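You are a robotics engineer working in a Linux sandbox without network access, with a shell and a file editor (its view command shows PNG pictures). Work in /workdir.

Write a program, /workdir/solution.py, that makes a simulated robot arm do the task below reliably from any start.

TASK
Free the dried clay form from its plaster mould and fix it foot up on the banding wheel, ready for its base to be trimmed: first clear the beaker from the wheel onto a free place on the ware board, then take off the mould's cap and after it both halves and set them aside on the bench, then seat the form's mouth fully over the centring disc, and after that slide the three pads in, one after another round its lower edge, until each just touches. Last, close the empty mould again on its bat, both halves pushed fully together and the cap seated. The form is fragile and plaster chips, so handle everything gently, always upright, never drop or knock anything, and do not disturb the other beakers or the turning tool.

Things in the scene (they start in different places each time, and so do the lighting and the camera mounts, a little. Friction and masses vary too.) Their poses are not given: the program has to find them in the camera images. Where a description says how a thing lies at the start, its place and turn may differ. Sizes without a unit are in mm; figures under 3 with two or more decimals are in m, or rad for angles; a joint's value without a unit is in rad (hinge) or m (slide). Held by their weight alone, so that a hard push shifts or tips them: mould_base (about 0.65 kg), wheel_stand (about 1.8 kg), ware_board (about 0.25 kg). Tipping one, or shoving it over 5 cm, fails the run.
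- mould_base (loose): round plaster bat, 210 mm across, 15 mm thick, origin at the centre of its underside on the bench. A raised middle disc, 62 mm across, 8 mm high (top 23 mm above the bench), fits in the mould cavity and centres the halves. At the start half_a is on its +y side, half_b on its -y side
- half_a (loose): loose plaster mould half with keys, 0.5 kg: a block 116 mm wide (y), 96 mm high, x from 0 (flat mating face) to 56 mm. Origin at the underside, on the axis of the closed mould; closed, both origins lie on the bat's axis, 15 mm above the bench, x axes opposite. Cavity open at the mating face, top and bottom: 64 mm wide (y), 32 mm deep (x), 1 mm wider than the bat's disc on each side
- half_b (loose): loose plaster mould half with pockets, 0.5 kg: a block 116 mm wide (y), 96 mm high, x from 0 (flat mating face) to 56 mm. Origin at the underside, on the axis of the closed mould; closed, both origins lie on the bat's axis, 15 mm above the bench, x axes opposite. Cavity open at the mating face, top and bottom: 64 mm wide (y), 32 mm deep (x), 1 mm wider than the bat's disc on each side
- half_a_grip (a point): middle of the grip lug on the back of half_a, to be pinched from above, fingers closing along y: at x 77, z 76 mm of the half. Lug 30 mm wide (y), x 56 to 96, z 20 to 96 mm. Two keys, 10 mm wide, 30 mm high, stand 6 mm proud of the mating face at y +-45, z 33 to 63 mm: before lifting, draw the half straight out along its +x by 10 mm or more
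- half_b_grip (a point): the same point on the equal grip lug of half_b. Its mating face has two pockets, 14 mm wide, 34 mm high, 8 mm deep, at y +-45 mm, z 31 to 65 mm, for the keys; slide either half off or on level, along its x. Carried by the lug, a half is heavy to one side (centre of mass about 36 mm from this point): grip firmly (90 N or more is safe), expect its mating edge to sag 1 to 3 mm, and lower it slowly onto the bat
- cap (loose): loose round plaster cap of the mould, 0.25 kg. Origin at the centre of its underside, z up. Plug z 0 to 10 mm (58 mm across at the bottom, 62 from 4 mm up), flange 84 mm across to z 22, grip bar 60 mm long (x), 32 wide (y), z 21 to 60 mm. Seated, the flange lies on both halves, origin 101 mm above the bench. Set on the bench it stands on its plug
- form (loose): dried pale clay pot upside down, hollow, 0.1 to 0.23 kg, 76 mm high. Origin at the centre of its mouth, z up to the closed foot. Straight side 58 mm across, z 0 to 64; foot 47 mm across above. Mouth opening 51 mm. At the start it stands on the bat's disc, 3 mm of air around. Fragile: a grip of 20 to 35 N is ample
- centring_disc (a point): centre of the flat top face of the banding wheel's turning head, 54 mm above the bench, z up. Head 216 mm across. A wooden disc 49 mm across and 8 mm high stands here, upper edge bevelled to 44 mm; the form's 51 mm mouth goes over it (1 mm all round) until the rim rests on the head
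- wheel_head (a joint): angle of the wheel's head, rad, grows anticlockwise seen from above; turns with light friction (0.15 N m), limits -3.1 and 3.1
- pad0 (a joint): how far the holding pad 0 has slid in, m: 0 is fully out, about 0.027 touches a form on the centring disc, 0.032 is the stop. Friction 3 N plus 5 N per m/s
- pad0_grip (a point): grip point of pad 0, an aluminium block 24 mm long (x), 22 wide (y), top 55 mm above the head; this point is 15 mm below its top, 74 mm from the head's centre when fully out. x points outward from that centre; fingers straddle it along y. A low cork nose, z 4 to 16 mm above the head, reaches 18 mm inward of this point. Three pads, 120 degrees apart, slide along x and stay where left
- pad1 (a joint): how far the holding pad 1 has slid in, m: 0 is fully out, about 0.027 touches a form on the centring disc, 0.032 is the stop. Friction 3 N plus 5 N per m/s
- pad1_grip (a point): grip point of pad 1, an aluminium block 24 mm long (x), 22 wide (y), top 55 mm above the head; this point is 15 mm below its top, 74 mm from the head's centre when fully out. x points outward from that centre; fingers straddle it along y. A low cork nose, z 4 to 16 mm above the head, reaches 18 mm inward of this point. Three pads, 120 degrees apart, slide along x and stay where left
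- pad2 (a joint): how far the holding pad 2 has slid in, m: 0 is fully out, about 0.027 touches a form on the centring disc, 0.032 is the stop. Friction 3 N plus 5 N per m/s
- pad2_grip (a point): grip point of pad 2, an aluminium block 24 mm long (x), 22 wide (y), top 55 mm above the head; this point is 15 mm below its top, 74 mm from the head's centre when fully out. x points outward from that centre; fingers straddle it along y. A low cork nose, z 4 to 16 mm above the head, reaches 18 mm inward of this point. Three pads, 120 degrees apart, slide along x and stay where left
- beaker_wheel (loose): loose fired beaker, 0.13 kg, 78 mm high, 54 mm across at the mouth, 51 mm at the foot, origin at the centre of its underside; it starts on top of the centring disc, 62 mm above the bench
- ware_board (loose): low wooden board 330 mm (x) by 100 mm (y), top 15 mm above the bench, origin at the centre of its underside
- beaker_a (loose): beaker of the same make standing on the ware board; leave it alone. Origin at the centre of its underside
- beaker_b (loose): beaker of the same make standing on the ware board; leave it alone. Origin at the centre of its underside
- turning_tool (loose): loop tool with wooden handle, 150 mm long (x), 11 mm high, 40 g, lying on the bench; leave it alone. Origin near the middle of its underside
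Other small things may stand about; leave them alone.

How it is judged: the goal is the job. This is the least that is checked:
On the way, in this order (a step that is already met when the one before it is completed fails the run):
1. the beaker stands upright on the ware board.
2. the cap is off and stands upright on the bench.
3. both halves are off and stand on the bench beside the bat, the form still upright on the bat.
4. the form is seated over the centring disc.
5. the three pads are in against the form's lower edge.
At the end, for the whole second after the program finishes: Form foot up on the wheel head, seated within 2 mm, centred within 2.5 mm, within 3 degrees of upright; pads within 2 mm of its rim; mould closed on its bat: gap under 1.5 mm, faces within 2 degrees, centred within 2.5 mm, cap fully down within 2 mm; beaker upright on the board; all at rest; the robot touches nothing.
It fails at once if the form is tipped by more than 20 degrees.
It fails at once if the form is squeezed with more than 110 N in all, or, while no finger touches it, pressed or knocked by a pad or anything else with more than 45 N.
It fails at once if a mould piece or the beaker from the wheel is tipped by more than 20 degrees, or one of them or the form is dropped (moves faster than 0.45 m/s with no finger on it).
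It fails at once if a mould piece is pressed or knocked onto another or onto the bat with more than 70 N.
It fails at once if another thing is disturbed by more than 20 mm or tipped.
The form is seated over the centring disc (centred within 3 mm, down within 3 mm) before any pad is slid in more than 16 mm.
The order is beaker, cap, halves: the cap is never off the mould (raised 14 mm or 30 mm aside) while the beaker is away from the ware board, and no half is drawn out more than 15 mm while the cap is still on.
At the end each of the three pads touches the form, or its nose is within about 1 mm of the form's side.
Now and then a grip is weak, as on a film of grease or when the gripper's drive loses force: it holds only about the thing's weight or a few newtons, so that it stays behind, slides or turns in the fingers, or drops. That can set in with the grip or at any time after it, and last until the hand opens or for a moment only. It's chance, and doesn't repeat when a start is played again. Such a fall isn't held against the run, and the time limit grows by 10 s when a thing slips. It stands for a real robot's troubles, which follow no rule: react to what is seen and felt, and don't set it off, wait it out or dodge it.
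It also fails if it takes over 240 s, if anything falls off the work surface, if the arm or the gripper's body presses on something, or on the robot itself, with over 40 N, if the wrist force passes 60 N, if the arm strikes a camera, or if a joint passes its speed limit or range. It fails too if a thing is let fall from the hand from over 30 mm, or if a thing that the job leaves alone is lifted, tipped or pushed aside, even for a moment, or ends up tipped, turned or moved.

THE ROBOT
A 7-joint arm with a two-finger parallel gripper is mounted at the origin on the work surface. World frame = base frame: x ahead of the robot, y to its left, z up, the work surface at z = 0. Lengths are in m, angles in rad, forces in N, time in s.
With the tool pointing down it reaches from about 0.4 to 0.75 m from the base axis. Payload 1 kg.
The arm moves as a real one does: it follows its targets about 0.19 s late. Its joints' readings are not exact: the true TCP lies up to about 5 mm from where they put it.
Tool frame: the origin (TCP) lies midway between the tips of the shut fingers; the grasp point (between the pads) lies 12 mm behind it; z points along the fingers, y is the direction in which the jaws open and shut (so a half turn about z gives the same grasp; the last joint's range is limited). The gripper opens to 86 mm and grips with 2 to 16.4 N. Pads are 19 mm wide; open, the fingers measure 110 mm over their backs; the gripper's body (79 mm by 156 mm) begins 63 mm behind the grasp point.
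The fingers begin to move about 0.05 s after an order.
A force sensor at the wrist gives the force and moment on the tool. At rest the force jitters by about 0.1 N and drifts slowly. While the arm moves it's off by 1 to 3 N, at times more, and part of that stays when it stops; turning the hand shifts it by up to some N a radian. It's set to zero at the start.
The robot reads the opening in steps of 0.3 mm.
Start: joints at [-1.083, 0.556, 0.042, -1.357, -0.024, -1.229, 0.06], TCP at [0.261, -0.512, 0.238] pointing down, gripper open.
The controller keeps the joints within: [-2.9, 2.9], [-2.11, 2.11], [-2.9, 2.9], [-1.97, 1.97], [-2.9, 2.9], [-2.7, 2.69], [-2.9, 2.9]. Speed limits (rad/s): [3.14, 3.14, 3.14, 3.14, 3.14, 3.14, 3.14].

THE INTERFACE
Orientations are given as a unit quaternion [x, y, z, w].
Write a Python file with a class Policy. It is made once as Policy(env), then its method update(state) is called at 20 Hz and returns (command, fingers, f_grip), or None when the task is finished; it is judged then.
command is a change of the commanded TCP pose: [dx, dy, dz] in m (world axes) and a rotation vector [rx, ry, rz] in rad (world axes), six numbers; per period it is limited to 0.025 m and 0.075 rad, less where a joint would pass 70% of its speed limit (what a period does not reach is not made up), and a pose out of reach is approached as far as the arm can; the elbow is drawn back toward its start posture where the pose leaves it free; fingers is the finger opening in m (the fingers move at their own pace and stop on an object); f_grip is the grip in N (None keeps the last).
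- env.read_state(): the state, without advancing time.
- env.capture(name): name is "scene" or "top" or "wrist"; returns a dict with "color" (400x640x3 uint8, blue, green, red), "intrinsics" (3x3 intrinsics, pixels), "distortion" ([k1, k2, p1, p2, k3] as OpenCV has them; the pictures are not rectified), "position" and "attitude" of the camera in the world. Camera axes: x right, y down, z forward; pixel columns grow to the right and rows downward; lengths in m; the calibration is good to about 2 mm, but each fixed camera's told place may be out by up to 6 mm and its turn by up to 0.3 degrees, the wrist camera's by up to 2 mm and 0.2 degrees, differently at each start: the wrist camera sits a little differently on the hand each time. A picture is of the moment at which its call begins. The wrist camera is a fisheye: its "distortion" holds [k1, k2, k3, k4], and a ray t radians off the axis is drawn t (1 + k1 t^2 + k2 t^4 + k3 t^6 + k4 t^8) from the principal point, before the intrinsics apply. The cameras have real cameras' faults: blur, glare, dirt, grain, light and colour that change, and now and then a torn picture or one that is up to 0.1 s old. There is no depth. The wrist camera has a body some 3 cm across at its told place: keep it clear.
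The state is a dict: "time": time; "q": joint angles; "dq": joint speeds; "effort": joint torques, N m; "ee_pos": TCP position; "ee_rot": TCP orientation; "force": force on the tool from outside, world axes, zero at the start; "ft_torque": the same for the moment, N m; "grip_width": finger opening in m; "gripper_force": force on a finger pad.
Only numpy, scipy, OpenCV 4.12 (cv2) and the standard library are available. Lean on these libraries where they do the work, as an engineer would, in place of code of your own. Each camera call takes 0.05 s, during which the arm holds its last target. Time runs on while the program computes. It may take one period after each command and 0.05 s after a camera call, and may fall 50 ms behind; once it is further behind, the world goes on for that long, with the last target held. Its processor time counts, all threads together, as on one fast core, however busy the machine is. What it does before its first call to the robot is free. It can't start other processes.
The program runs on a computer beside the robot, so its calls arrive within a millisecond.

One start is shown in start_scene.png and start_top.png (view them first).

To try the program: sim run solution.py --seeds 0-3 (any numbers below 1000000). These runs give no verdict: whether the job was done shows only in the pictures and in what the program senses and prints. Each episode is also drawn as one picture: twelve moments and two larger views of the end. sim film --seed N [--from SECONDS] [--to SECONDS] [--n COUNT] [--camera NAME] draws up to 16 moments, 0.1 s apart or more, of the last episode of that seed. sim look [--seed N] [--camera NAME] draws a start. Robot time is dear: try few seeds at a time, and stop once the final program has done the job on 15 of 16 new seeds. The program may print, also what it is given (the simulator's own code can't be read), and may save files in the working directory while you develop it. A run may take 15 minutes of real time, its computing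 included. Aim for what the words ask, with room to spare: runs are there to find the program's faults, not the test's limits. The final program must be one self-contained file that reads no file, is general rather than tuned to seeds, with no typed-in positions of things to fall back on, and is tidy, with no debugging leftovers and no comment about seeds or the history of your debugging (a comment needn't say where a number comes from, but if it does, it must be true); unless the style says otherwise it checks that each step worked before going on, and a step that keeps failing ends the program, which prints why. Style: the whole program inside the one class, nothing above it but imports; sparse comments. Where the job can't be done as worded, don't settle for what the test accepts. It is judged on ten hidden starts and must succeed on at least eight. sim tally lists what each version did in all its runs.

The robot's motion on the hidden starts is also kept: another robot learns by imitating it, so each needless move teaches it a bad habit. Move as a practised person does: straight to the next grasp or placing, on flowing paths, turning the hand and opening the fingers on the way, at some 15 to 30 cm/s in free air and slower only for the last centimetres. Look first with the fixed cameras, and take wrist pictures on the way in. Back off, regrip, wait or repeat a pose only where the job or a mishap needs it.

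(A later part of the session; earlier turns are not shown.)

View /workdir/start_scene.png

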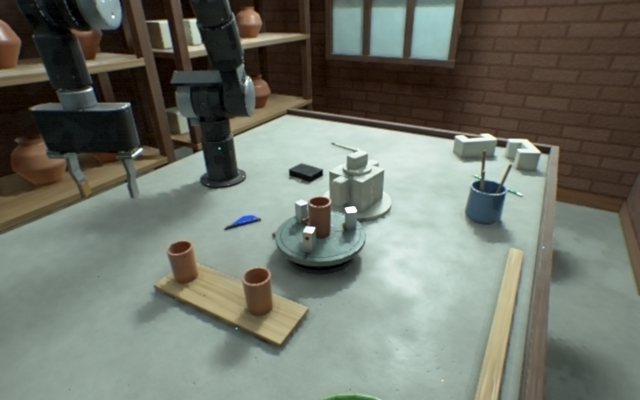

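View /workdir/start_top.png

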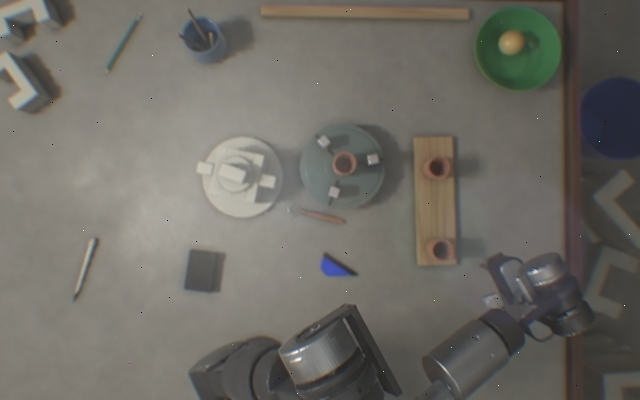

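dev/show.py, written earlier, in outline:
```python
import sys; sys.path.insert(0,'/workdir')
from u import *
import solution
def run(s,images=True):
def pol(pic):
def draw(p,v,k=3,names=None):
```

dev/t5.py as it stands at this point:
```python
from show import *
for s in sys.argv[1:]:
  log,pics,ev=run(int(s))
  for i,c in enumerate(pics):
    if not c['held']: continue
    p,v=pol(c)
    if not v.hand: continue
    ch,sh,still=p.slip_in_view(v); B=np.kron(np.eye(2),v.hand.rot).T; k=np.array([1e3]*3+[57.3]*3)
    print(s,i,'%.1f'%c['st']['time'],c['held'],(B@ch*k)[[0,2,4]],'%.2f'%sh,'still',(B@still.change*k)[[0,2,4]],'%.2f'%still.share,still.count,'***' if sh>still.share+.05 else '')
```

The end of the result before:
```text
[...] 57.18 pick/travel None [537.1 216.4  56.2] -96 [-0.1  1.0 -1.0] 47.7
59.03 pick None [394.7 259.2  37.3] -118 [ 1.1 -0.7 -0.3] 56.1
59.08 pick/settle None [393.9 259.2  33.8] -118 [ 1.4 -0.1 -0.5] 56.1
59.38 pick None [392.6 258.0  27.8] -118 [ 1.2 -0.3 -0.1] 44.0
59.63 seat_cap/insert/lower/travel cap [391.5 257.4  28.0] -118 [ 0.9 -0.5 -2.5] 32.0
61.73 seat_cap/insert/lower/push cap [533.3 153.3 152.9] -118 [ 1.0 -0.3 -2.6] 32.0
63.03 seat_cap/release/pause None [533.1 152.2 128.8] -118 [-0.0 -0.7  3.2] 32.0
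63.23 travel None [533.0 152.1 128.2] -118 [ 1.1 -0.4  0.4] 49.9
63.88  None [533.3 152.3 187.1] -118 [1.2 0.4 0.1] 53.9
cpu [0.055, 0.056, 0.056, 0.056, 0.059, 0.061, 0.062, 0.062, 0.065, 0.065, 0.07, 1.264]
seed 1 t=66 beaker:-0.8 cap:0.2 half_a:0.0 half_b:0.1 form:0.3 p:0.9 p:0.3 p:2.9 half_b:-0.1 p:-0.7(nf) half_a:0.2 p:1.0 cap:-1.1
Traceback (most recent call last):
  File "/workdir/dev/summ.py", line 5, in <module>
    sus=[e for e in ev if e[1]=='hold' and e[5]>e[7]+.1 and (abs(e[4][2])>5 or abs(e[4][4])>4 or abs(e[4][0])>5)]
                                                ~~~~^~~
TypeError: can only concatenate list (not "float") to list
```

```bash
cd /workdir/dev && export OPENBLAS_NUM_THREADS=1 && python3 show.py 9 log 27.6 30.2; echo; python3 show.py 9 log 33.1 35.1
```

```bash
cd /workdir/dev && export OPENBLAS_NUM_THREADS=1 && python3 show.py 9 log 15.8 17.6; echo; python3 show.py 5 log 11.4 13.0;  echo; python3 show.py 5 log 4.1 5.6; echo;  python3 show.py 5 log 28.5 30
```

```text
27.62 pick [561.4 175.4  55.9] [2.8 0.7 6.2] F [-0.3 -0.6 -0.1] T [ 1.4  1.8 -1.3] w38.2 g0.0
27.67 pick [561.6 175.4  56.0] [2.5 0.7 6.1] F [-0.2 -0.5 -0.0] T [ 0.9  0.0 -0.6] w30.8 g0.0
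27.72 pick [561.7 175.4  56.0] [-0.4 -0.2 -0.9] F [-0.3 -0.4  0.5] T [ 4.0  3.8 -1.3] w29.9 g16.4
27.77 free_half [561.7 175.4  56.0] [-0.4 -0.2 -0.1] F [-0.0 -0.6 -1.1] T [-0.3 -0.3 -2.5] w29.9 g16.4
27.82 free_half [561.7 175.4  56.0] [-0.4 -0.2  0.7] F [-0.1 -0.6 -1.6] T [ 1.5  1.1 -2.5] w29.9 g16.4
27.87 free_half [561.6 175.4  56.0] [-0.4 -0.2  1.5] F [-0.5 -0.7 -1.3] T [ 0.1  3.0 -8.2] w29.9 g16.4
27.92 free_half [561.6 175.4  56.0] [-0.4 -0.2  2.3] F [-0.9 -0.8 -0.3] T [ 1.6  7.4 -7.4] w29.9 g16.4
27.97 free_half [561.6 175.4  56.0] [-0.4 -0.2  3.1] F [-1.1 -0.8 -0.2] T [ 1.6  8.2 -8.4] w29.9 g16.4
28.02 free_half [561.6 175.3  56.0] [-0.3 -0.2  3.1] F [-1.0 -0.7 -0.6] T [ 0.9  2.5 -7.0] w29.9 g16.4
28.07 travel [561.5 175.3  56.0] [-0.3  0.2  1.0] F [-0.2 -0.8 -3.4] T [ 0.3 -8.1 -3.1] w29.9 g16.4
28.12 travel [561.3 175.2  56.3] [-0.3  2.4  1.0] F [-0.5 -1.1 -4.0] T [ 0.2 -8.5 -0.8] w29.9 g16.4
28.22 travel [561.2 175.1  57.1] [-0.5  4.3  0.5] F [-0.2 -1.1 -3.5] T [-2.6 -4.1 -0.8] w29.9 g16.4
28.27 travel [561.2 175.1  57.0] [-0.8  6.2  0.9] F [ 0.0 -1.2 -3.1] T [-10.1  -8.2   0.3] w29.9 g16.4
28.32 travel [561.2 175.2  57.0] [-1.4 10.9  1.5] F [-0.0 -1.3 -3.2] T [-7.8 -7.3  0.6] w29.9 g16.4
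28.42 travel [561.2 175.7  57.0] [-1.8 13.0  1.9] F [ 0.4 -1.6 -3.0] T [-11.5 -15.2   2.8] w29.9 g16.4
28.47 travel [561.1 176.4  57.0] [-2.0 14.9  2.2] F [ 0.9 -1.9 -3.6] T [-10.3 -25.9   4.4] w29.9 g16.4
28.52 travel [560.5 178.0  57.0] [-2.1 18.3  2.8] F [ 1.6 -2.2 -4.0] T [-11.8 -36.7   7.7] w29.9 g16.4
28.62 travel [557.9 184.8  57.4] [ 0.2 13.8  2.8] F [ 0.2 -0.8 -3.8] T [  0.3 -16.9   1.4] w29.9 g16.4
28.67 travel [556.5 188.2  57.6] [ 1.3 12.4  3.4] F [-0.7 -0.8 -3.8] T [-0.7 -3.2 -1.3] w29.9 g16.4
28.72 travel [556.2 191.2  58.0] [ 1.2 13.3  6.7] F [-0.6 -0.8 -4.3] T [ 1.8 -1.6 -3.1] w29.9 g16.4
28.82 travel [557.0 196.4  59.7] [ 0.2 11.3  8.1] F [-0.4 -1.4 -3.5] T [ 1.7 -4.6 -3.4] w29.9 g16.4
28.87 travel [557.1 198.8  60.3] [-0.2 15.9 11.8] F [-0.1 -1.0 -4.1] T [ 2.1 -8.6 -2.0] w29.9 g16.4
28.92 travel [556.6 200.6  61.1] [ 0.0 23.5 12.9] F [-0.6 -1.6 -4.9] T [-1.6 -9.3 -1.7] w29.9 g16.4
29.02 travel [555.8 206.4  65.7] [ 0.6 25.0  8.4] F [-1.2 -1.7 -4.6] T [5.7 6.3 1.3] w29.9 g16.4
29.07 travel [556.4 211.3  68.5] [-0.2 28.1  5.5] F [-0.7 -0.6 -4.5] T [16.5  2.1  0.2] w29.9 g16.4
29.12 travel [557.0 216.3  70.9] [-1.1 31.5  3.1] F [-0.1 -1.4 -4.3] T [11.3 -0.5 -1.2] w29.9 g16.4
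29.17 travel [557.2 221.9  72.7] [-1.5 34.5  1.4] F [-0.2 -1.4 -5.0] T [ 8.4 -1.9 -0.4] w29.9 g16.4
29.22 travel [556.9 228.5  74.7] [-1.5 36.3 -1.2] F [-0.8 -1.7 -5.3] T [9.4 4.3 0.3] w29.9 g16.4
29.27 travel [557.1 236.5  77.2] [-2.0 40.4 -6.2] F [-1.2 -2.1 -4.1] T [ 7.1 11.7 -1.6] w29.9 g16.4
29.32 travel [558.2 245.5  78.7] [ -3.5  42.0 -11.4] F [-0.2 -1.2 -4.5] T [14.2 -2.9  0.9] w29.9 g16.4
29.42 travel [557.1 262.8  76.3] [ -2.5  30.5 -12.0] F [ 0.4  0.3 -4.6] T [17.1 -1.1  1.4] w29.9 g16.4
29.47 travel [555.2 270.6  73.7] [ -0.8  27.3 -12.6] F [-0.2 -0.9 -4.8] T [24.0 10.3 -0.6] w29.9 g16.4
29.52 travel [554.4 277.2  71.2] [ -0.1  23.8 -13.3] F [-1.0 -0.6 -5.0] T [15.5 11.4 -1.1] w29.9 g16.4
29.57 travel [554.8 283.5  68.6] [ -0.6  19.0 -13.8] F [-0.0 -0.9 -5.0] T [19.9  0.5 -0.2] w29.9 g16.4
29.62 travel [555.0 289.3  65.7] [ -0.8  13.2 -13.8] F [ 0.5 -0.9 -4.6] T [21.0 -3.3 -0.5] w29.9 g16.4
29.67 travel [554.4 294.2  62.6] [ -0.2   8.3 -14.2] F [-0.3  0.1 -4.7] T [21.3 -0.9  0.8] w29.9 g16.4
29.72 travel [553.2 297.8  59.2] [  1.0   4.7 -12.9] F [-1.2 -0.1 -4.5] T [25.7  2.3  0.3] w29.9 g16.4
29.82 travel [552.9 300.7  52.8] [ 1.4  1.8 -6.8] F [-0.6 -0.3 -5.2] T [22.2  2.1  0.2] w29.9 g16.4
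29.87 push [553.4 300.5  50.6] [ 1.4  3.1 -5.5] F [-0.7 -0.8 -5.2] T [18.5  1.6 -1.0] w29.9 g16.4
29.92 push [553.9 300.2  49.0] [ 0.5  3.7 -4.7] F [-0.6 -0.8 -4.6] T [12.9  1.9 -0.9] w29.9 g16.4
29.97 push [554.5 300.4  47.9] [-0.4  3.3 -4.1] F [ 0.0 -0.6 -4.9] T [12.8 -0.8 -0.3] w29.9 g16.4
30.02 push [554.7 301.2  46.9] [-0.7  2.1 -3.8] F [-0.1 -0.6 -4.9] T [13.2  2.3 -0.4] w29.9 g16.4
30.07 push [554.7 301.6  46.4] [-0.7  1.4 -3.8] F [-0.7 -0.7 -1.6] T [-19.7  16.8  -2.6] w29.9 g16.4
30.12 push [554.7 301.7  46.3] [-0.7  1.3 -4.3] F [-1.3 -1.4 -1.0] T [-27.9  30.9  -3.5] w29.9 g16.4
30.17 pause [554.8 301.9  46.1] [2.0 2.0 7.0] F [-1.9 -1.3  0.7] T [-40.1  44.7  -6.7] w29.9 g16.4

33.12 pick [583.6  32.0  55.8] [ 3.0 -0.1  6.0] F [-0.5 -1.1 -0.2] T [0.1 1.1 0.1] w30.8 g0.0
33.17 pick [583.6  31.9  55.8] [ 0.1 -0.2 -1.0] F [-0.5 -1.0  0.5] T [5.2 6.5 0.7] w29.9 g16.3
33.22 free_half [583.5  31.9  55.8] [ 0.1 -0.2 -0.2] F [-0.3 -0.8  0.0] T [4.7 1.1 0.7] w29.9 g16.3
33.27 free_half [583.5  31.9  55.8] [ 0.1 -0.2  0.6] F [-0.3 -0.5 -0.1] T [9.5 1.8 0.5] w29.9 g16.3
33.32 free_half [583.6  31.9  55.8] [ 0.1 -0.2  1.4] F [-0.3 -0.6  0.2] T [7.1 2.0 1.1] w30.2 g2.0
33.37 free_half [583.5  31.9  55.8] [ 0.1 -0.2  2.2] F [-0.2 -0.5 -0.4] T [8.1 1.5 0.6] w30.2 g2.0
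33.42 free_half [583.5  31.9  55.8] [ 0.1 -0.2  3.0] F [-0.4 -0.4 -0.2] T [9.9 2.2 1.7] w30.2 g2.0
33.47 free_half [583.5  31.9  55.8] [ 0.1 -0.2  3.0] F [ 0.2 -0.5 -0.7] T [ 9.3 -5.6  0.9] w30.2 g2.0
33.52 free_half [583.5  31.9  55.8] [ 0.1 -0.2  3.0] F [ 0.7 -0.5 -1.3] T [  9.3 -17.2  -0.4] w30.2 g2.0
33.57 free_half [583.2  31.8  55.8] [ 0.4 -0.0  3.0] F [ 1.2 -0.5 -2.6] T [  2.7 -20.3  -2.4] w30.2 g2.0
33.62 travel [582.2  31.6  55.9] [ 1.4 -0.1  1.0] F [ 0.2 -0.1 -3.3] T [  5.6 -14.3  -5.4] w30.2 g2.0
33.67 travel [582.1  31.6  56.2] [ 1.9 -2.2  1.1] F [ 0.3  0.2 -3.6] T [ 12.5 -11.3  -3.3] w30.2 g2.0
33.77 travel [582.2  31.7  56.6] [ 2.1 -4.0  0.9] F [ 0.0  0.1 -3.1] T [11.0 -8.1 -3.9] w30.2 g2.0
33.82 travel [582.2  31.5  56.4] [ 2.4 -5.9  1.3] F [ 0.1  0.3 -3.2] T [ 18.1 -11.8  -2.0] w30.2 g2.0
33.87 travel [582.2  31.0  56.5] [  3.1 -10.0   2.0] F [-0.0  0.3 -3.2] T [ 18.4 -10.5  -3.0] w30.2 g2.0
33.97 travel [582.3  27.8  56.6] [ 3.4 -9.3  2.2] F [-0.7  0.1 -3.1] T [14.3 -2.3  0.9] w30.2 g2.0
34.02 travel [582.7  25.8  56.7] [ 3.4 -9.8  2.4] F [-0.9 -0.2 -3.5] T [9.2 3.3 0.0] w30.2 g2.0
34.07 travel [583.4  24.0  57.1] [  3.4 -12.8   2.7] F [-0.5  0.3 -3.2] T [13.7 -1.9  1.4] w29.9 g2.0
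34.17 travel [584.7  18.6  58.0] [ 2.4 -9.5  2.2] F [-0.3 -0.2 -3.3] T [ 8.9 -3.2 -0.0] w29.9 g2.0
34.22 travel [585.1  15.8  58.5] [ 2.4 -8.7  3.1] F [-0.6 -0.3 -3.5] T [ 5.7 -1.8  1.1] w29.9 g2.0
34.27 travel [585.5  13.6  59.2] [  4.4 -11.4   7.3] F [ 0.1 -0.1 -3.7] T [9.4 0.3 0.8] w29.9 g2.0
34.37 travel [586.6   9.0  60.5] [  6.0 -10.5  10.3] F [-0.1 -0.3 -3.6] T [ 7.3 -2.3  0.8] w29.9 g2.0
34.42 travel [586.8   7.1  61.3] [ 11.5 -15.6  16.5] F [-0.5 -0.5 -3.5] T [ 4.6 -3.2  0.1] w29.9 g2.0
34.47 travel [587.2   5.9  62.9] [ 18.6 -23.4  21.6] F [-0.9  0.2 -4.2] T [12.6  3.5  1.6] w30.2 g2.0
34.57 travel [592.2   0.4  69.7] [ 19.4 -24.8  18.3] F [-0.6  0.5 -3.9] T [16.5  5.1  2.8] w30.2 g2.0
34.62 travel [595.9  -4.5  74.0] [ 22.0 -27.4  16.3] F [-0.4 -0.3 -3.1] T [7.3 2.3 1.4] w30.2 g2.0
34.67 travel [599.6  -9.3  78.2] [ 24.9 -30.5  12.8] F [-1.1  0.6 -3.2] T [12.1  5.7  2.6] w29.9 g2.0
34.72 travel [604.2 -14.6  82.9] [ 27.1 -33.4   8.1] F [-0.6  0.8 -3.2] T [15.2 10.4  2.0] w29.9 g2.0
34.77 travel [610.2 -20.9  88.8] [ 28.2 -35.5   2.2] F [-1.1  0.2 -2.9] T [15.6 21.2  0.1] w30.2 g2.0
34.82 travel [618.0 -28.3  93.7] [ 30.9 -40.7  -2.7] F [-0.3 -0.4 -1.8] T [12.1  7.5 -2.0] w30.5 g2.0
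34.87 travel [624.7 -35.8  95.7] [ 34.3 -45.3  -4.7] F [ 0.1  0.6 -3.7] T [20.7 -3.7 -5.7] w30.2 g2.0
34.97 travel [638.0 -52.4  96.3] [ 27.3 -36.4  -5.9] F [ 0.9  0.0 -4.1] T [ 5.5 11.1  2.5] w30.2 g1.9
35.02 pause [642.9 -62.0  97.0] [ 7.3 -8.7 -2.2] F [-2.2 -1.2  0.7] T [ 2.2 31.1 -1.3] w23.4 g1.3
35.07 pause [650.9 -70.6  99.0] [-8.0  8.6 -1.9] F [-0.6 -1.0  0.5] T [-0.9  4.9  0.6] w8.6 g0.0
```

```text
15.82 pick [572.2 103.6 129.4] [2.6 1.7 6.3] F [-0.0 -0.3  0.2] T [1.3 1.2 0.8] w44.0 g0.0
15.88 pick [572.1 104.1 129.2] [2.6 1.2 6.5] F [ 0.2 -0.3 -0.2] T [ 1.6 -0.7 -0.5] w44.0 g0.0
15.93 pick [572.1 104.5 129.2] [2.6 0.9 6.5] F [ 0.1 -0.2 -0.2] T [1.7 0.5 0.5] w40.0 g0.0
15.97 pick [572.1 104.5 129.2] [2.6 0.8 6.5] F [ 1.0  0.1 -0.3] T [-2.3 13.8 -0.8] w32.6 g1.1
16.02 pick [572.0 104.5 129.2] [-0.2  0.3 -0.5] F [ 0.2 -0.3 -0.4] T [ 1.6 -6.8 -0.3] w32.0 g16.3
16.07 travel [572.0 104.5 129.2] [-0.2  0.3 -0.2] F [ 0.8 -0.5 -0.6] T [ -0.7 -18.6  -0.3] w32.0 g16.3
16.12 travel [571.8 104.5 129.2] [-0.1  0.4  1.7] F [ 0.6 -0.3 -0.6] T [  2.4 -19.2   0.3] w32.0 g16.3
16.23 travel [571.8 104.4 129.2] [0.0 0.4 3.2] F [ 0.6 -0.2 -0.4] T [  1.4 -15.6   0.7] w32.0 g2.0
16.27 travel [571.4 104.4 129.2] [0.3 0.4 4.9] F [-0.2 -0.4  0.2] T [-0.7 -4.4 -0.8] w33.0 g0.2
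16.32 travel [571.3 104.4 129.2] [0.5 0.4 8.1] F [-0.1 -0.3 -0.1] T [-0.5 -4.6  0.1] w33.0 g0.1
16.43 travel [570.8 104.3 129.5] [1.0 0.5 9.2] F [ 0.3 -0.1 -0.9] T [  4.4 -12.8  -0.8] w33.3 g0.4
16.48 travel [570.6 104.3 130.7] [ 1.2  0.5 11.1] F [ 0.6  0.1 -1.2] T [ 4.3 -9.1 -0.7] w33.3 g0.3
16.52 travel [570.6 104.3 132.7] [ 1.2  0.5 14.6] F [-0.1 -0.4 -0.4] T [ 2.0 -2.0  0.2] w33.3 g0.0
16.62 travel [571.4 104.2 137.5] [ 0.2  1.1 13.8] F [-0.1 -0.3 -0.2] T [-0.9 -0.2  0.9] w33.3 g0.0
16.68 travel [571.5 104.2 139.6] [-1.0  4.2 17.5] F [ 0.0 -0.1 -0.4] T [ 1.8 -1.6  0.1] w33.3 g0.0
16.73 travel [571.1 104.3 142.1] [-2.7 10.5 19.3] F [-0.3 -0.5 -0.6] T [ 0.8 -0.1 -0.5] w33.3 g0.0
16.82 travel [571.3 105.1 149.7] [-4.8 15.3 13.0] F [ 0.1 -0.5 -0.1] T [-1.2  1.4 -0.5] w33.3 g0.0
16.88 travel [571.0 106.6 153.4] [-8.2 24.3  9.3] F [-0.1 -1.1 -0.7] T [-6.5  2.9  0.2] w33.3 g0.2
16.93 glide [570.2 108.9 156.3] [-0.1  0.2 -0.5] F [-0.2 -1.3 -0.7] T [-8.7  2.5  0.4] w33.3 g0.2
17.02 glide [567.0 118.3 160.7] [ 3.4 -9.9 -6.4] F [-0.7 -2.1 -0.4] T [-13.4   8.7  -0.7] w33.3 g0.2
17.07 glide [566.5 125.3 161.7] [  4.1 -17.3  -9.6] F [-0.5  0.9  0.1] T [13.9  2.7 -0.6] w33.3 g0.0
17.12 glide [566.6 126.8 161.4] [  4.2 -19.3 -12.0] F [-0.4  3.5  6.4] T [69.3 25.7 -8.6] w33.3 g3.5
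17.18 glide [567.2 123.7 161.8] [  3.7 -16.8 -15.3] F [-3.3  4.8 10.8] T [110.0  67.1 -14.5] w33.3 g5.8
17.23 glide [567.8 121.3 162.9] [  3.4 -15.1 -19.3] F [-6.3  5.4 15.5] T [127.6 139.0 -15.2] w33.3 g7.8
17.27 glide [567.9 122.0 162.5] [  3.6 -16.3 -21.6] F [-8.6  7.9 19.6] T [161.3 195.6 -18.3] w33.3 g10.0
17.32 glide [567.4 123.0 161.0] [  4.3 -17.7 -22.3] F [-11.5   6.9  26.7] T [140.6 263.6 -14.7] w29.3 g14.6
17.38 glide [566.5 122.5 161.1] [  5.2 -17.5 -23.8] F [-15.6   9.8  30.0] T [195.4 323.8 -16.4] w26.8 g18.9
17.43 glide [566.5 122.5 160.9] [  5.2 -17.7 -24.2] F [-19.5   9.8  41.9] T [193.3 413.0 -18.1] w26.8 g24.8
17.48 pause [566.5 122.5 160.9] [  5.2 -17.7  -0.2] F [-21.5  10.0  46.7] T [195.2 449.1 -19.8] w26.8 g27.0
17.52 pause [566.6 122.5 160.8] [  5.2 -17.7   0.1] F [-23.4  10.5  52.4] T [209.1 494.0 -20.1] w26.8 g29.8
17.57 pause [568.3 123.1 160.7] [  3.5 -18.3   0.2] F [-18.5  11.6  48.7] T [217.6 442.3 -26.1] w30.8 g25.5

11.43 pick [531.7 152.7 128.6] [ 3.1 -0.6  6.9] F [ 1.4 -0.3  0.1] T [ 0.1 -8.7 -2.9] w44.0 g0.0
11.48 pick [531.7 152.2 128.3] [ 3.0 -0.2  7.1] F [ 1.6 -0.2 -0.0] T [-1.3 -8.6 -1.6] w44.0 g0.0
11.53 pick [531.8 152.0 128.2] [2.9 0.1 7.3] F [ 1.5 -0.3 -0.0] T [-0.7 -7.7 -1.9] w40.0 g0.0
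11.58 pick [532.4 151.8 128.2] [2.4 0.3 7.3] F [ 2.9 -0.4 -0.4] T [ -4.6 -18.8  -4.0] w32.6 g0.1
11.63 pick [532.4 151.7 128.2] [-0.5 -0.5  0.3] F [ 2.4  0.4 -1.4] T [  4.8 -21.7  -0.8] w32.0 g16.3
11.68 travel [532.0 151.6 128.4] [-0.1 -0.3  0.4] F [ 2.8 -0.4 -3.3] T [ -1.5 -33.9  -0.8] w32.0 g16.3
11.73 travel [532.1 151.5 129.2] [-0.2 -0.2  1.5] F [ 1.6 -0.2 -2.1] T [ -0.7 -10.3  -1.8] w32.0 g16.3
11.83 travel [532.1 151.5 128.7] [-0.2 -0.2  3.5] F [ 1.5 -0.2 -2.6] T [ -0.3 -12.7  -1.5] w32.0 g16.3
11.88 travel [532.1 151.5 128.7] [-0.2 -0.2  5.1] F [ 1.5 -0.5 -2.6] T [-1.4 -9.4 -2.4] w32.0 g16.3
11.93 travel [532.3 151.5 129.2] [-0.4 -0.3  7.9] F [ 1.6 -0.4 -2.7] T [-1.1 -8.4 -1.2] w32.0 g16.3
12.03 travel [532.2 151.5 131.2] [-0.3 -0.3  7.3] F [ 1.6 -0.3 -2.2] T [ 0.7 -8.7 -2.2] w32.0 g16.3
12.08 travel [532.0 151.3 132.4] [-0.1 -0.1  9.1] F [ 2.0 -0.0 -3.0] T [ -1.4 -16.0  -1.6] w32.0 g16.3
12.13 travel [531.8 151.1 133.6] [ 0.1  0.2 13.4] F [ 2.9 -0.3 -2.8] T [ -1.3 -28.6  -2.2] w32.0 g16.3
12.23 travel [530.2 150.4 136.8] [ 1.1  1.3 14.2] F [ 2.3 -0.3 -1.9] T [ -2.7 -19.7  -3.3] w32.0 g16.3
12.28 travel [529.3 150.3 138.3] [-1.5  4.1 18.5] F [ 1.7 -0.5 -2.9] T [-3.9 -8.0 -3.3] w32.0 g16.3
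12.33 travel [528.6 150.4 140.6] [-7.2  8.9 20.6] F [ 0.6 -0.1 -2.9] T [-2.4 -2.2 -1.9] w32.0 g16.3
12.43 travel [529.2 151.1 148.7] [-13.4  12.5  13.8] F [ 1.6 -0.2 -2.5] T [ 0.6 -9.1 -1.6] w32.0 g16.3
12.48 travel [529.2 151.1 152.8] [-23.5  20.3   9.7] F [ 2.6 -0.3 -2.3] T [ -2.8 -16.8  -1.8] w32.0 g16.3
12.53 travel [527.7 152.1 156.4] [-33.6  28.2   6.0] F [ 1.7 -2.3 -2.5] T [-14.7  -7.3  -4.2] w32.0 g16.4
12.63 travel [520.3 163.1 162.5] [-34.5  23.8  -1.0] F [ 2.3 -0.8 -1.6] T [  0.5 -13.0  -1.7] w32.0 g16.4
12.68 travel [513.1 169.4 163.1] [-36.1  24.2  -3.3] F [ 0.9 -0.0 -2.2] T [ 5.4 -3.6 -2.2] w32.0 g16.4
12.73 travel [506.4 174.4 162.5] [-38.4  26.2  -5.3] F [ 2.3 -0.0 -2.9] T [ -0.6 -15.9  -0.6] w32.0 g16.4
12.78 travel [498.4 179.4 162.2] [-39.5  28.2  -8.3] F [ 1.8 -1.5 -1.7] T [ -8.7 -10.0  -1.8] w32.0 g16.4
12.83 travel [490.4 185.9 161.7] [-40.5  28.6 -11.9] F [ 2.1 -0.5 -2.5] T [-3.0 -9.2 -1.7] w32.0 g16.4
12.88 travel [482.4 193.2 160.6] [-45.6  31.5 -17.9] F [ 1.8 -0.4 -2.6] T [  1.8 -10.7  -2.6] w32.0 g16.4
12.93 travel [473.8 200.2 158.6] [-49.2  33.9 -24.3] F [ 1.9 -0.8 -2.4] T [ -0.8 -10.7  -2.7] w32.0 g16.4

4.13 pick [ 522.8 -176.3  114.3] [ 2.5 -0.5  5.9] F [ 0.1  0.0 -0.1] T [ 0.0 -1.8 -1.1] w66.2 g0.0
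4.18 pick [ 522.6 -176.5  114.2] [ 2.7 -0.3  6.0] F [ 0.3 -0.1 -0.1] T [ 0.5 -1.3  0.7] w62.2 g0.0
4.23 pick [ 522.5 -176.6  114.5] [ 2.8 -0.3  5.8] F [ 0.1 -0.2  0.2] T [ 0.3  0.4 -0.2] w54.8 g0.0
4.28 pick [ 522.6 -176.5  114.5] [-0.1  0.6 -1.3] F [ 0.6 -0.5  0.3] T [-5.5 -4.7 -0.5] w52.4 g16.4
4.33 travel [ 521.9 -176.1  114.5] [ 0.5  0.2 -0.9] F [ 0.4 -0.1 -0.1] T [-0.3 -3.6 -0.7] w52.4 g16.4
4.38 travel [ 521.6 -175.9  114.5] [ 0.9 -0.0  0.9] F [ 0.1 -0.2 -0.2] T [-1.3  1.8  0.2] w52.4 g16.4
4.48 travel [ 521.4 -175.7  114.5] [ 1.1 -0.2  2.2] F [ 0.2  0.1 -0.6] T [ 0.6 -2.7  0.4] w52.4 g16.4
4.53 travel [ 521.3 -175.6  114.5] [ 1.1 -0.3  3.6] F [ 0.1 -0.0 -0.6] T [-0.8 -1.7 -0.4] w52.4 g16.4
4.58 travel [ 521.4 -175.5  114.6] [ 1.1 -0.4  6.0] F [ 0.1 -0.0 -1.1] T [ 1.7  0.7 -1.3] w52.4 g16.4
4.68 travel [ 522.1 -175.6  115.4] [ 0.4 -0.3  7.5] F [ 0.5 -0.0 -1.2] T [ 0.6 -3.5 -1.7] w52.4 g16.4
4.73 travel [ 522.0 -175.5  115.9] [ 0.5 -0.3 12.7] F [ 0.4  0.2 -1.1] T [-0.6 -1.8 -2.0] w52.4 g16.4
4.78 travel [ 521.7 -175.5  116.2] [ 0.8 -0.4 20.3] F [ 0.3 -0.3 -1.6] T [-1.4 -3.9 -2.3] w52.4 g16.4
4.88 travel [ 520.9 -175.3  120.2] [ 1.5 -0.8 22.4] F [-0.9  0.7 -2.1] T [ 2.0  3.8 -0.2] w52.4 g16.4
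4.93 travel [ 521.8 -175.6  123.9] [-0.0 -3.6 28.5] F [ 0.0  0.1 -1.6] T [-1.3 -2.7  0.3] w52.4 g16.4
4.98 travel [ 521.9 -175.6  128.2] [ -1.4 -10.1  33.9] F [-0.1  0.0 -1.9] T [-1.4 -3.2 -0.7] w52.4 g16.4
5.08 travel [ 522.2 -175.9  140.2] [ -2.9 -15.8  27.7] F [-0.1  1.0 -1.3] T [ 2.4  1.8 -0.5] w52.4 g16.4
5.13 travel [ 523.3 -176.3  146.5] [ -6.2 -26.4  28.4] F [ 1.1  0.2 -0.8] T [ 2.4 -6.8 -1.0] w52.4 g16.4
5.18 travel [ 523.1 -177.5  152.3] [ -8.5 -38.6  26.6] F [ 0.9  0.9 -1.1] T [11.0 -3.8  0.2] w52.4 g16.4
5.28 travel [ 520.7 -189.1  164.6] [ -8.1 -37.0  14.9] F [ 0.4 -0.3 -0.9] T [-3.1 -2.3 -0.4] w52.4 g16.4
5.33 travel [ 519.5 -196.1  169.7] [ -9.1 -40.7   9.8] F [ 0.5 -0.1 -1.2] T [-3.7 -1.3 -1.7] w52.4 g16.4
5.38 travel [ 518.3 -202.4  173.2] [-10.1 -45.8   6.3] F [ 0.4  1.3 -1.6] T [ 7.2 -2.3 -0.5] w52.4 g16.4
5.43 travel [ 516.7 -210.6  175.7] [-10.8 -49.4   3.7] F [ 0.6  0.6 -1.8] T [ 7.5 -5.3 -0.7] w52.4 g16.4
5.48 travel [ 514.2 -221.1  178.1] [-10.7 -51.2   0.7] F [ 0.5  0.2 -2.2] T [ 0.7 -1.4 -0.9] w52.4 g16.4
5.53 travel [ 511.6 -232.3  181.2] [-11.9 -58.8  -5.1] F [ 0.1  0.1 -2.1] T [ 0.0  3.1 -0.2] w52.4 g16.4
5.58 travel [ 510.3 -243.4  183.7] [-14.4 -66.8 -12.2] F [ 1.0  0.1 -1.0] T [-1.7  0.3 -0.2] w52.4 g16.4

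28.53 settle [532.0 151.0  58.6] [-0.0 -0.0 -1.6] F [ 0.9 -0.1 -0.0] T [ 0.7 -6.1 -2.6] w73.0 g0.0
28.58 pick [532.2 151.1  58.1] [2.6 0.7 5.9] F [1.0 0.0 0.2] T [ 1.5 -5.7 -2.8] w71.1 g0.0
28.63 pick [532.3 151.1  57.9] [2.5 0.7 6.1] F [0.9 0.2 0.1] T [ 0.6 -5.1 -1.1] w70.2 g0.0
28.68 pick [532.2 151.1  57.8] [2.6 0.7 6.2] F [0.6 0.1 0.1] T [ 1.7 -5.3 -1.4] w66.2 g0.0
28.73 pick [532.4 151.1  58.0] [2.5 0.7 6.0] F [ 0.8 -0.1 -0.2] T [ 0.3 -4.4 -1.2] w58.8 g9.1
28.78 travel [532.4 151.1  58.0] [-0.4 -0.1 -0.7] F [1.1 0.1 0.4] T [ 1.0 -6.2 -2.7] w58.5 g16.4
28.83 travel [532.3 151.1  58.0] [-0.4 -0.1  1.2] F [ 1.5 -0.0 -1.3] T [  0.7 -13.4  -3.2] w58.5 g16.4
28.93 travel [531.8 151.0  58.0] [ 0.2 -0.0  2.5] F [ 0.6 -0.1 -0.8] T [-2.1 -3.2 -1.9] w58.5 g16.4
28.98 travel [531.8 151.0  58.0] [ 0.2 -0.0  3.8] F [ 0.8  0.0 -1.4] T [ 0.7 -4.2 -1.3] w58.5 g16.4
29.03 travel [531.8 151.0  58.0] [ 0.2 -0.0  6.3] F [ 0.9 -0.0 -1.2] T [-0.3 -9.5 -1.6] w58.5 g16.4
29.13 travel [530.7 150.8  58.1] [1.3 0.2 8.6] F [ 1.0  0.1 -2.6] T [ 1.6 -5.8 -2.0] w58.5 g16.4
29.18 travel [529.8 150.6  58.7] [ 2.2  0.4 13.9] F [ 0.3 -0.4 -2.6] T [-1.5 -1.5 -1.8] w58.5 g16.4
29.23 travel [529.8 150.6  60.1] [ 2.1 -1.3 21.1] F [ 1.4  0.4 -2.2] T [  3.0 -10.0  -2.0] w58.5 g16.4
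29.33 travel [529.2 150.2  65.0] [ 2.7 -3.7 23.2] F [ 0.3 -0.1 -2.2] T [-2.2 -0.4 -2.0] w58.5 g16.4
29.38 travel [530.1 150.4  68.5] [  1.5 -10.3  31.5] F [ 1.2 -0.3 -2.8] T [ 1.4 -7.6 -2.6] w58.5 g16.4
29.43 travel [530.3 150.4  72.8] [  1.1 -19.1  39.8] F [ 0.9  0.2 -3.2] T [ 1.2 -7.4 -1.5] w58.5 g16.4
29.53 travel [529.7 149.2  85.9] [  1.4 -25.0  35.2] F [ 1.1  0.5 -2.7] T [ 7.7  1.7 -1.8] w58.5 g16.4
29.58 travel [531.0 146.6  93.2] [ -0.2 -30.4  36.2] F [ 1.9  0.5 -1.9] T [  8.2 -11.6  -3.8] w58.5 g16.4
29.63 travel [531.0 142.0 100.4] [ -0.4 -34.5  36.9] F [ 1.2  0.6 -2.8] T [ 8.8 -8.1 -2.6] w58.5 g16.4
29.68 travel [530.3 135.3 108.4] [ -0.0 -37.4  36.1] F [ 0.8  0.2 -2.7] T [ 4.4 -2.1 -0.6] w58.5 g16.4
29.73 travel [530.8 128.0 116.8] [ -0.7 -40.2  34.0] F [ 0.2  0.2 -2.4] T [ 2.9 -6.0 -1.5] w58.5 g16.4
29.78 travel [531.1 120.2 125.2] [ -1.6 -49.0  32.8] F [ 0.7  0.5 -2.3] T [ 4.0 -8.3 -2.1] w58.5 g16.4
29.83 travel [530.9 112.1 133.1] [ -1.9 -58.4  28.7] F [ 0.3 -0.0 -1.8] T [ 2.9 -5.5 -3.0] w58.5 g16.4
29.93 travel [530.5  92.5 147.2] [ -1.9 -51.0  15.0] F [ 0.6 -0.3 -1.5] T [ 1.8 -4.4 -2.5] w58.5 g16.4
29.98 travel [530.8  81.6 152.8] [ -2.5 -52.6   9.4] F [ 1.7 -0.4 -1.5] T [-4.5 -7.8 -2.1] w58.5 g16.4
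```

```bash
cd /workdir/dev && cat t4.py u.py; OPENBLAS_NUM_THREADS=1 python3 t4.py
```

View /workdir/start_top.png

```text
from show import *
import time
ims=[]
for s in range(20):
    d=load(s);p=solution.Policy(None)
    vs=[p.make_view(dict(d[n][0],color=np.median([c['color'] for c in d[n]],0).astype(np.uint8)),d['state']) for n in('top','scene')]
    m=p.survey(vs);T=p.things;bat=T['bat']
    w={n:bat.pos+.1*T[n].rot[:,0] for n in('half_b','half_a')}
    for n,q in p.bench_places({**w,'cap':w['half_a']}).items(): T[n].pos=q
    o=p.plan_view(vs[0],0).astype(np.uint8); o[p.clutter>0]=(0,0,255); h=p.heights(0); o[h>0]=o[h>0]//2+np.uint8([120,0,0])
    ims.append(o[::-1,::-1])
sheet(ims,4)
import pickle,cv2,numpy as np
from scipy.spatial.transform import Rotation as R
def load(s): return pickle.load(open(f'/workdir/data/s{s}.pkl','rb'))
def proj(c,P):
    Q=(np.asarray(P,float)-c['position'])@R.from_quat(c['attitude']).as_matrix()
    K=c['intrinsics'];d=c['distortion']
    if len(d)==4:
        r=np.hypot(Q[...,0],Q[...,1]);t=np.arctan2(r,Q[...,2]);s=t*(1+d[0]*t**2+d[1]*t**4)/np.maximum(r,1e-9)
        u=Q[...,:2]*s[...,None]
    else:
        u=Q[...,:2]/Q[...,2:];r2=(u**2).sum(-1,keepdims=True);u=u*(1+d[0]*r2+d[1]*r2**2)
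    return u*[K[0,0],K[1,1]]+K[:2,2]
def ortho(c,z,x0=.2,x1=.85,y0=-.6,y1=.5,res=.002):
    X,Y=np.meshgrid(np.arange(x1,x0,-res),np.arange(y1,y0,-res),indexing='ij')
    uv=proj(c,np.stack([X,Y,0*X+z],-1)).astype(np.float32)
    return cv2.remap(c['color'],uv[...,0],uv[...,1],cv2.INTER_CUBIC)
```

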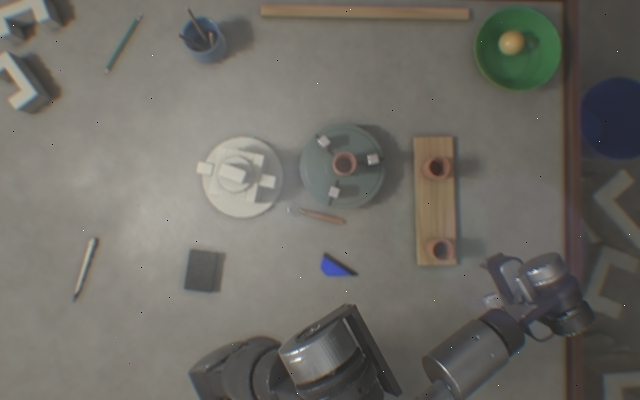

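View /workdir/pics/a.png

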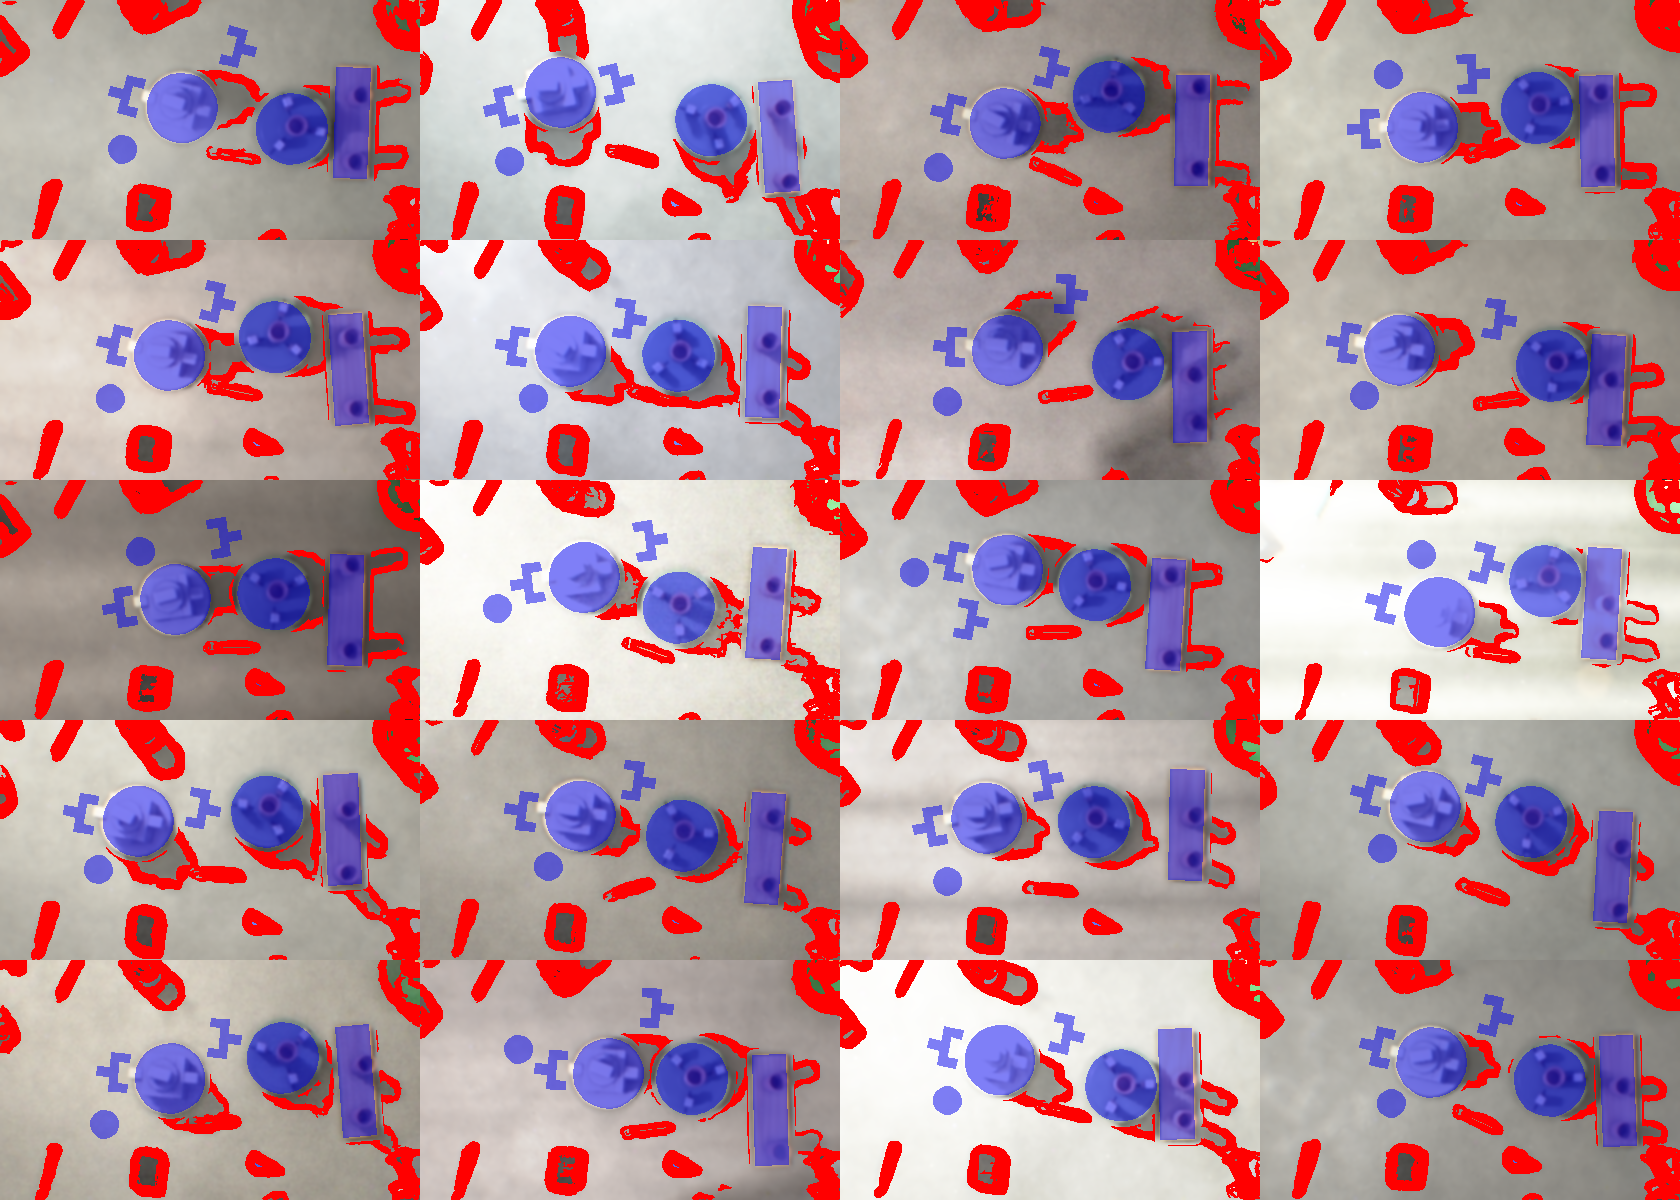

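```bash
cd /workdir/dev && cat > t5.py <<'E'
from show import *
for s in map(int,sys.argv[1:]):
    log,pics,ev=run(s); out=[]
    for c in pics:
        if not c.get('held') or len(c['shot']['distortion'])!=4: continue
        p,v=pol(c)
        if not c.get('rel'): p.held=solution.Record(name=c['held'])
        t=p.things[c['held']]
        slid,share,still=p.slip_in_view(v)
        a,b=(p.to_world(x,t.model.edges)[:,:3] for x in(t,slid))
        m=np.linalg.norm(a-b,axis=1).max()*1e3; dz=(a[:,2].min()-b[:,2].min())*1e3
        if m>3.5 and share>still+.12: out.append('%.1f %s m%.1f dz%.1f %.2f/%.2f'%(c['st']['time'],c['held'],m,dz,share,still))
    print(s,'rel' if any(c.get('rel') for c in pics) else 'norel'); print('\n'.join('   '+o for o in out))
E
OPENBLAS_NUM_THREADS=1 python3 t5.py 3 4 5 6 9
```

```text
3 rel
   11.3 cap m5.2 dz4.8 0.74/0.58
   11.5 cap m5.2 dz4.7 0.75/0.58
   11.7 cap m5.3 dz4.8 0.74/0.59
   11.9 cap m5.6 dz5.0 0.71/0.58
   12.1 cap m6.4 dz5.8 0.72/0.56
   61.2 cap m4.5 dz3.8 0.70/0.55
   61.5 cap m4.3 dz3.6 0.70/0.54
4 rel

5 rel
   12.9 cap m6.0 dz4.9 0.64/0.47
   13.3 cap m5.7 dz4.3 0.66/0.42
   13.7 cap m5.8 dz4.5 0.63/0.44
6 rel
   45.3 half_b m3.9 dz1.0 0.56/0.38
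9 rel
   4.9 beaker m15.5 dz15.3 0.74/0.38
   16.3 cap m5.7 dz5.2 0.69/0.52
   16.5 cap m5.9 dz5.2 0.58/0.45
   16.7 cap m14.1 dz12.2 0.61/0.39
   16.9 cap m26.5 dz26.0 0.56/0.25
   28.9 half_a m3.8 dz3.0 0.62/0.17
   29.3 half_a m4.7 dz4.0 0.58/0.18
   29.7 half_a m4.8 dz4.0 0.60/0.16
   34.5 half_b m8.8 dz7.1 0.69/0.34
   34.9 half_b m24.2 dz19.0 0.36/0.22
```

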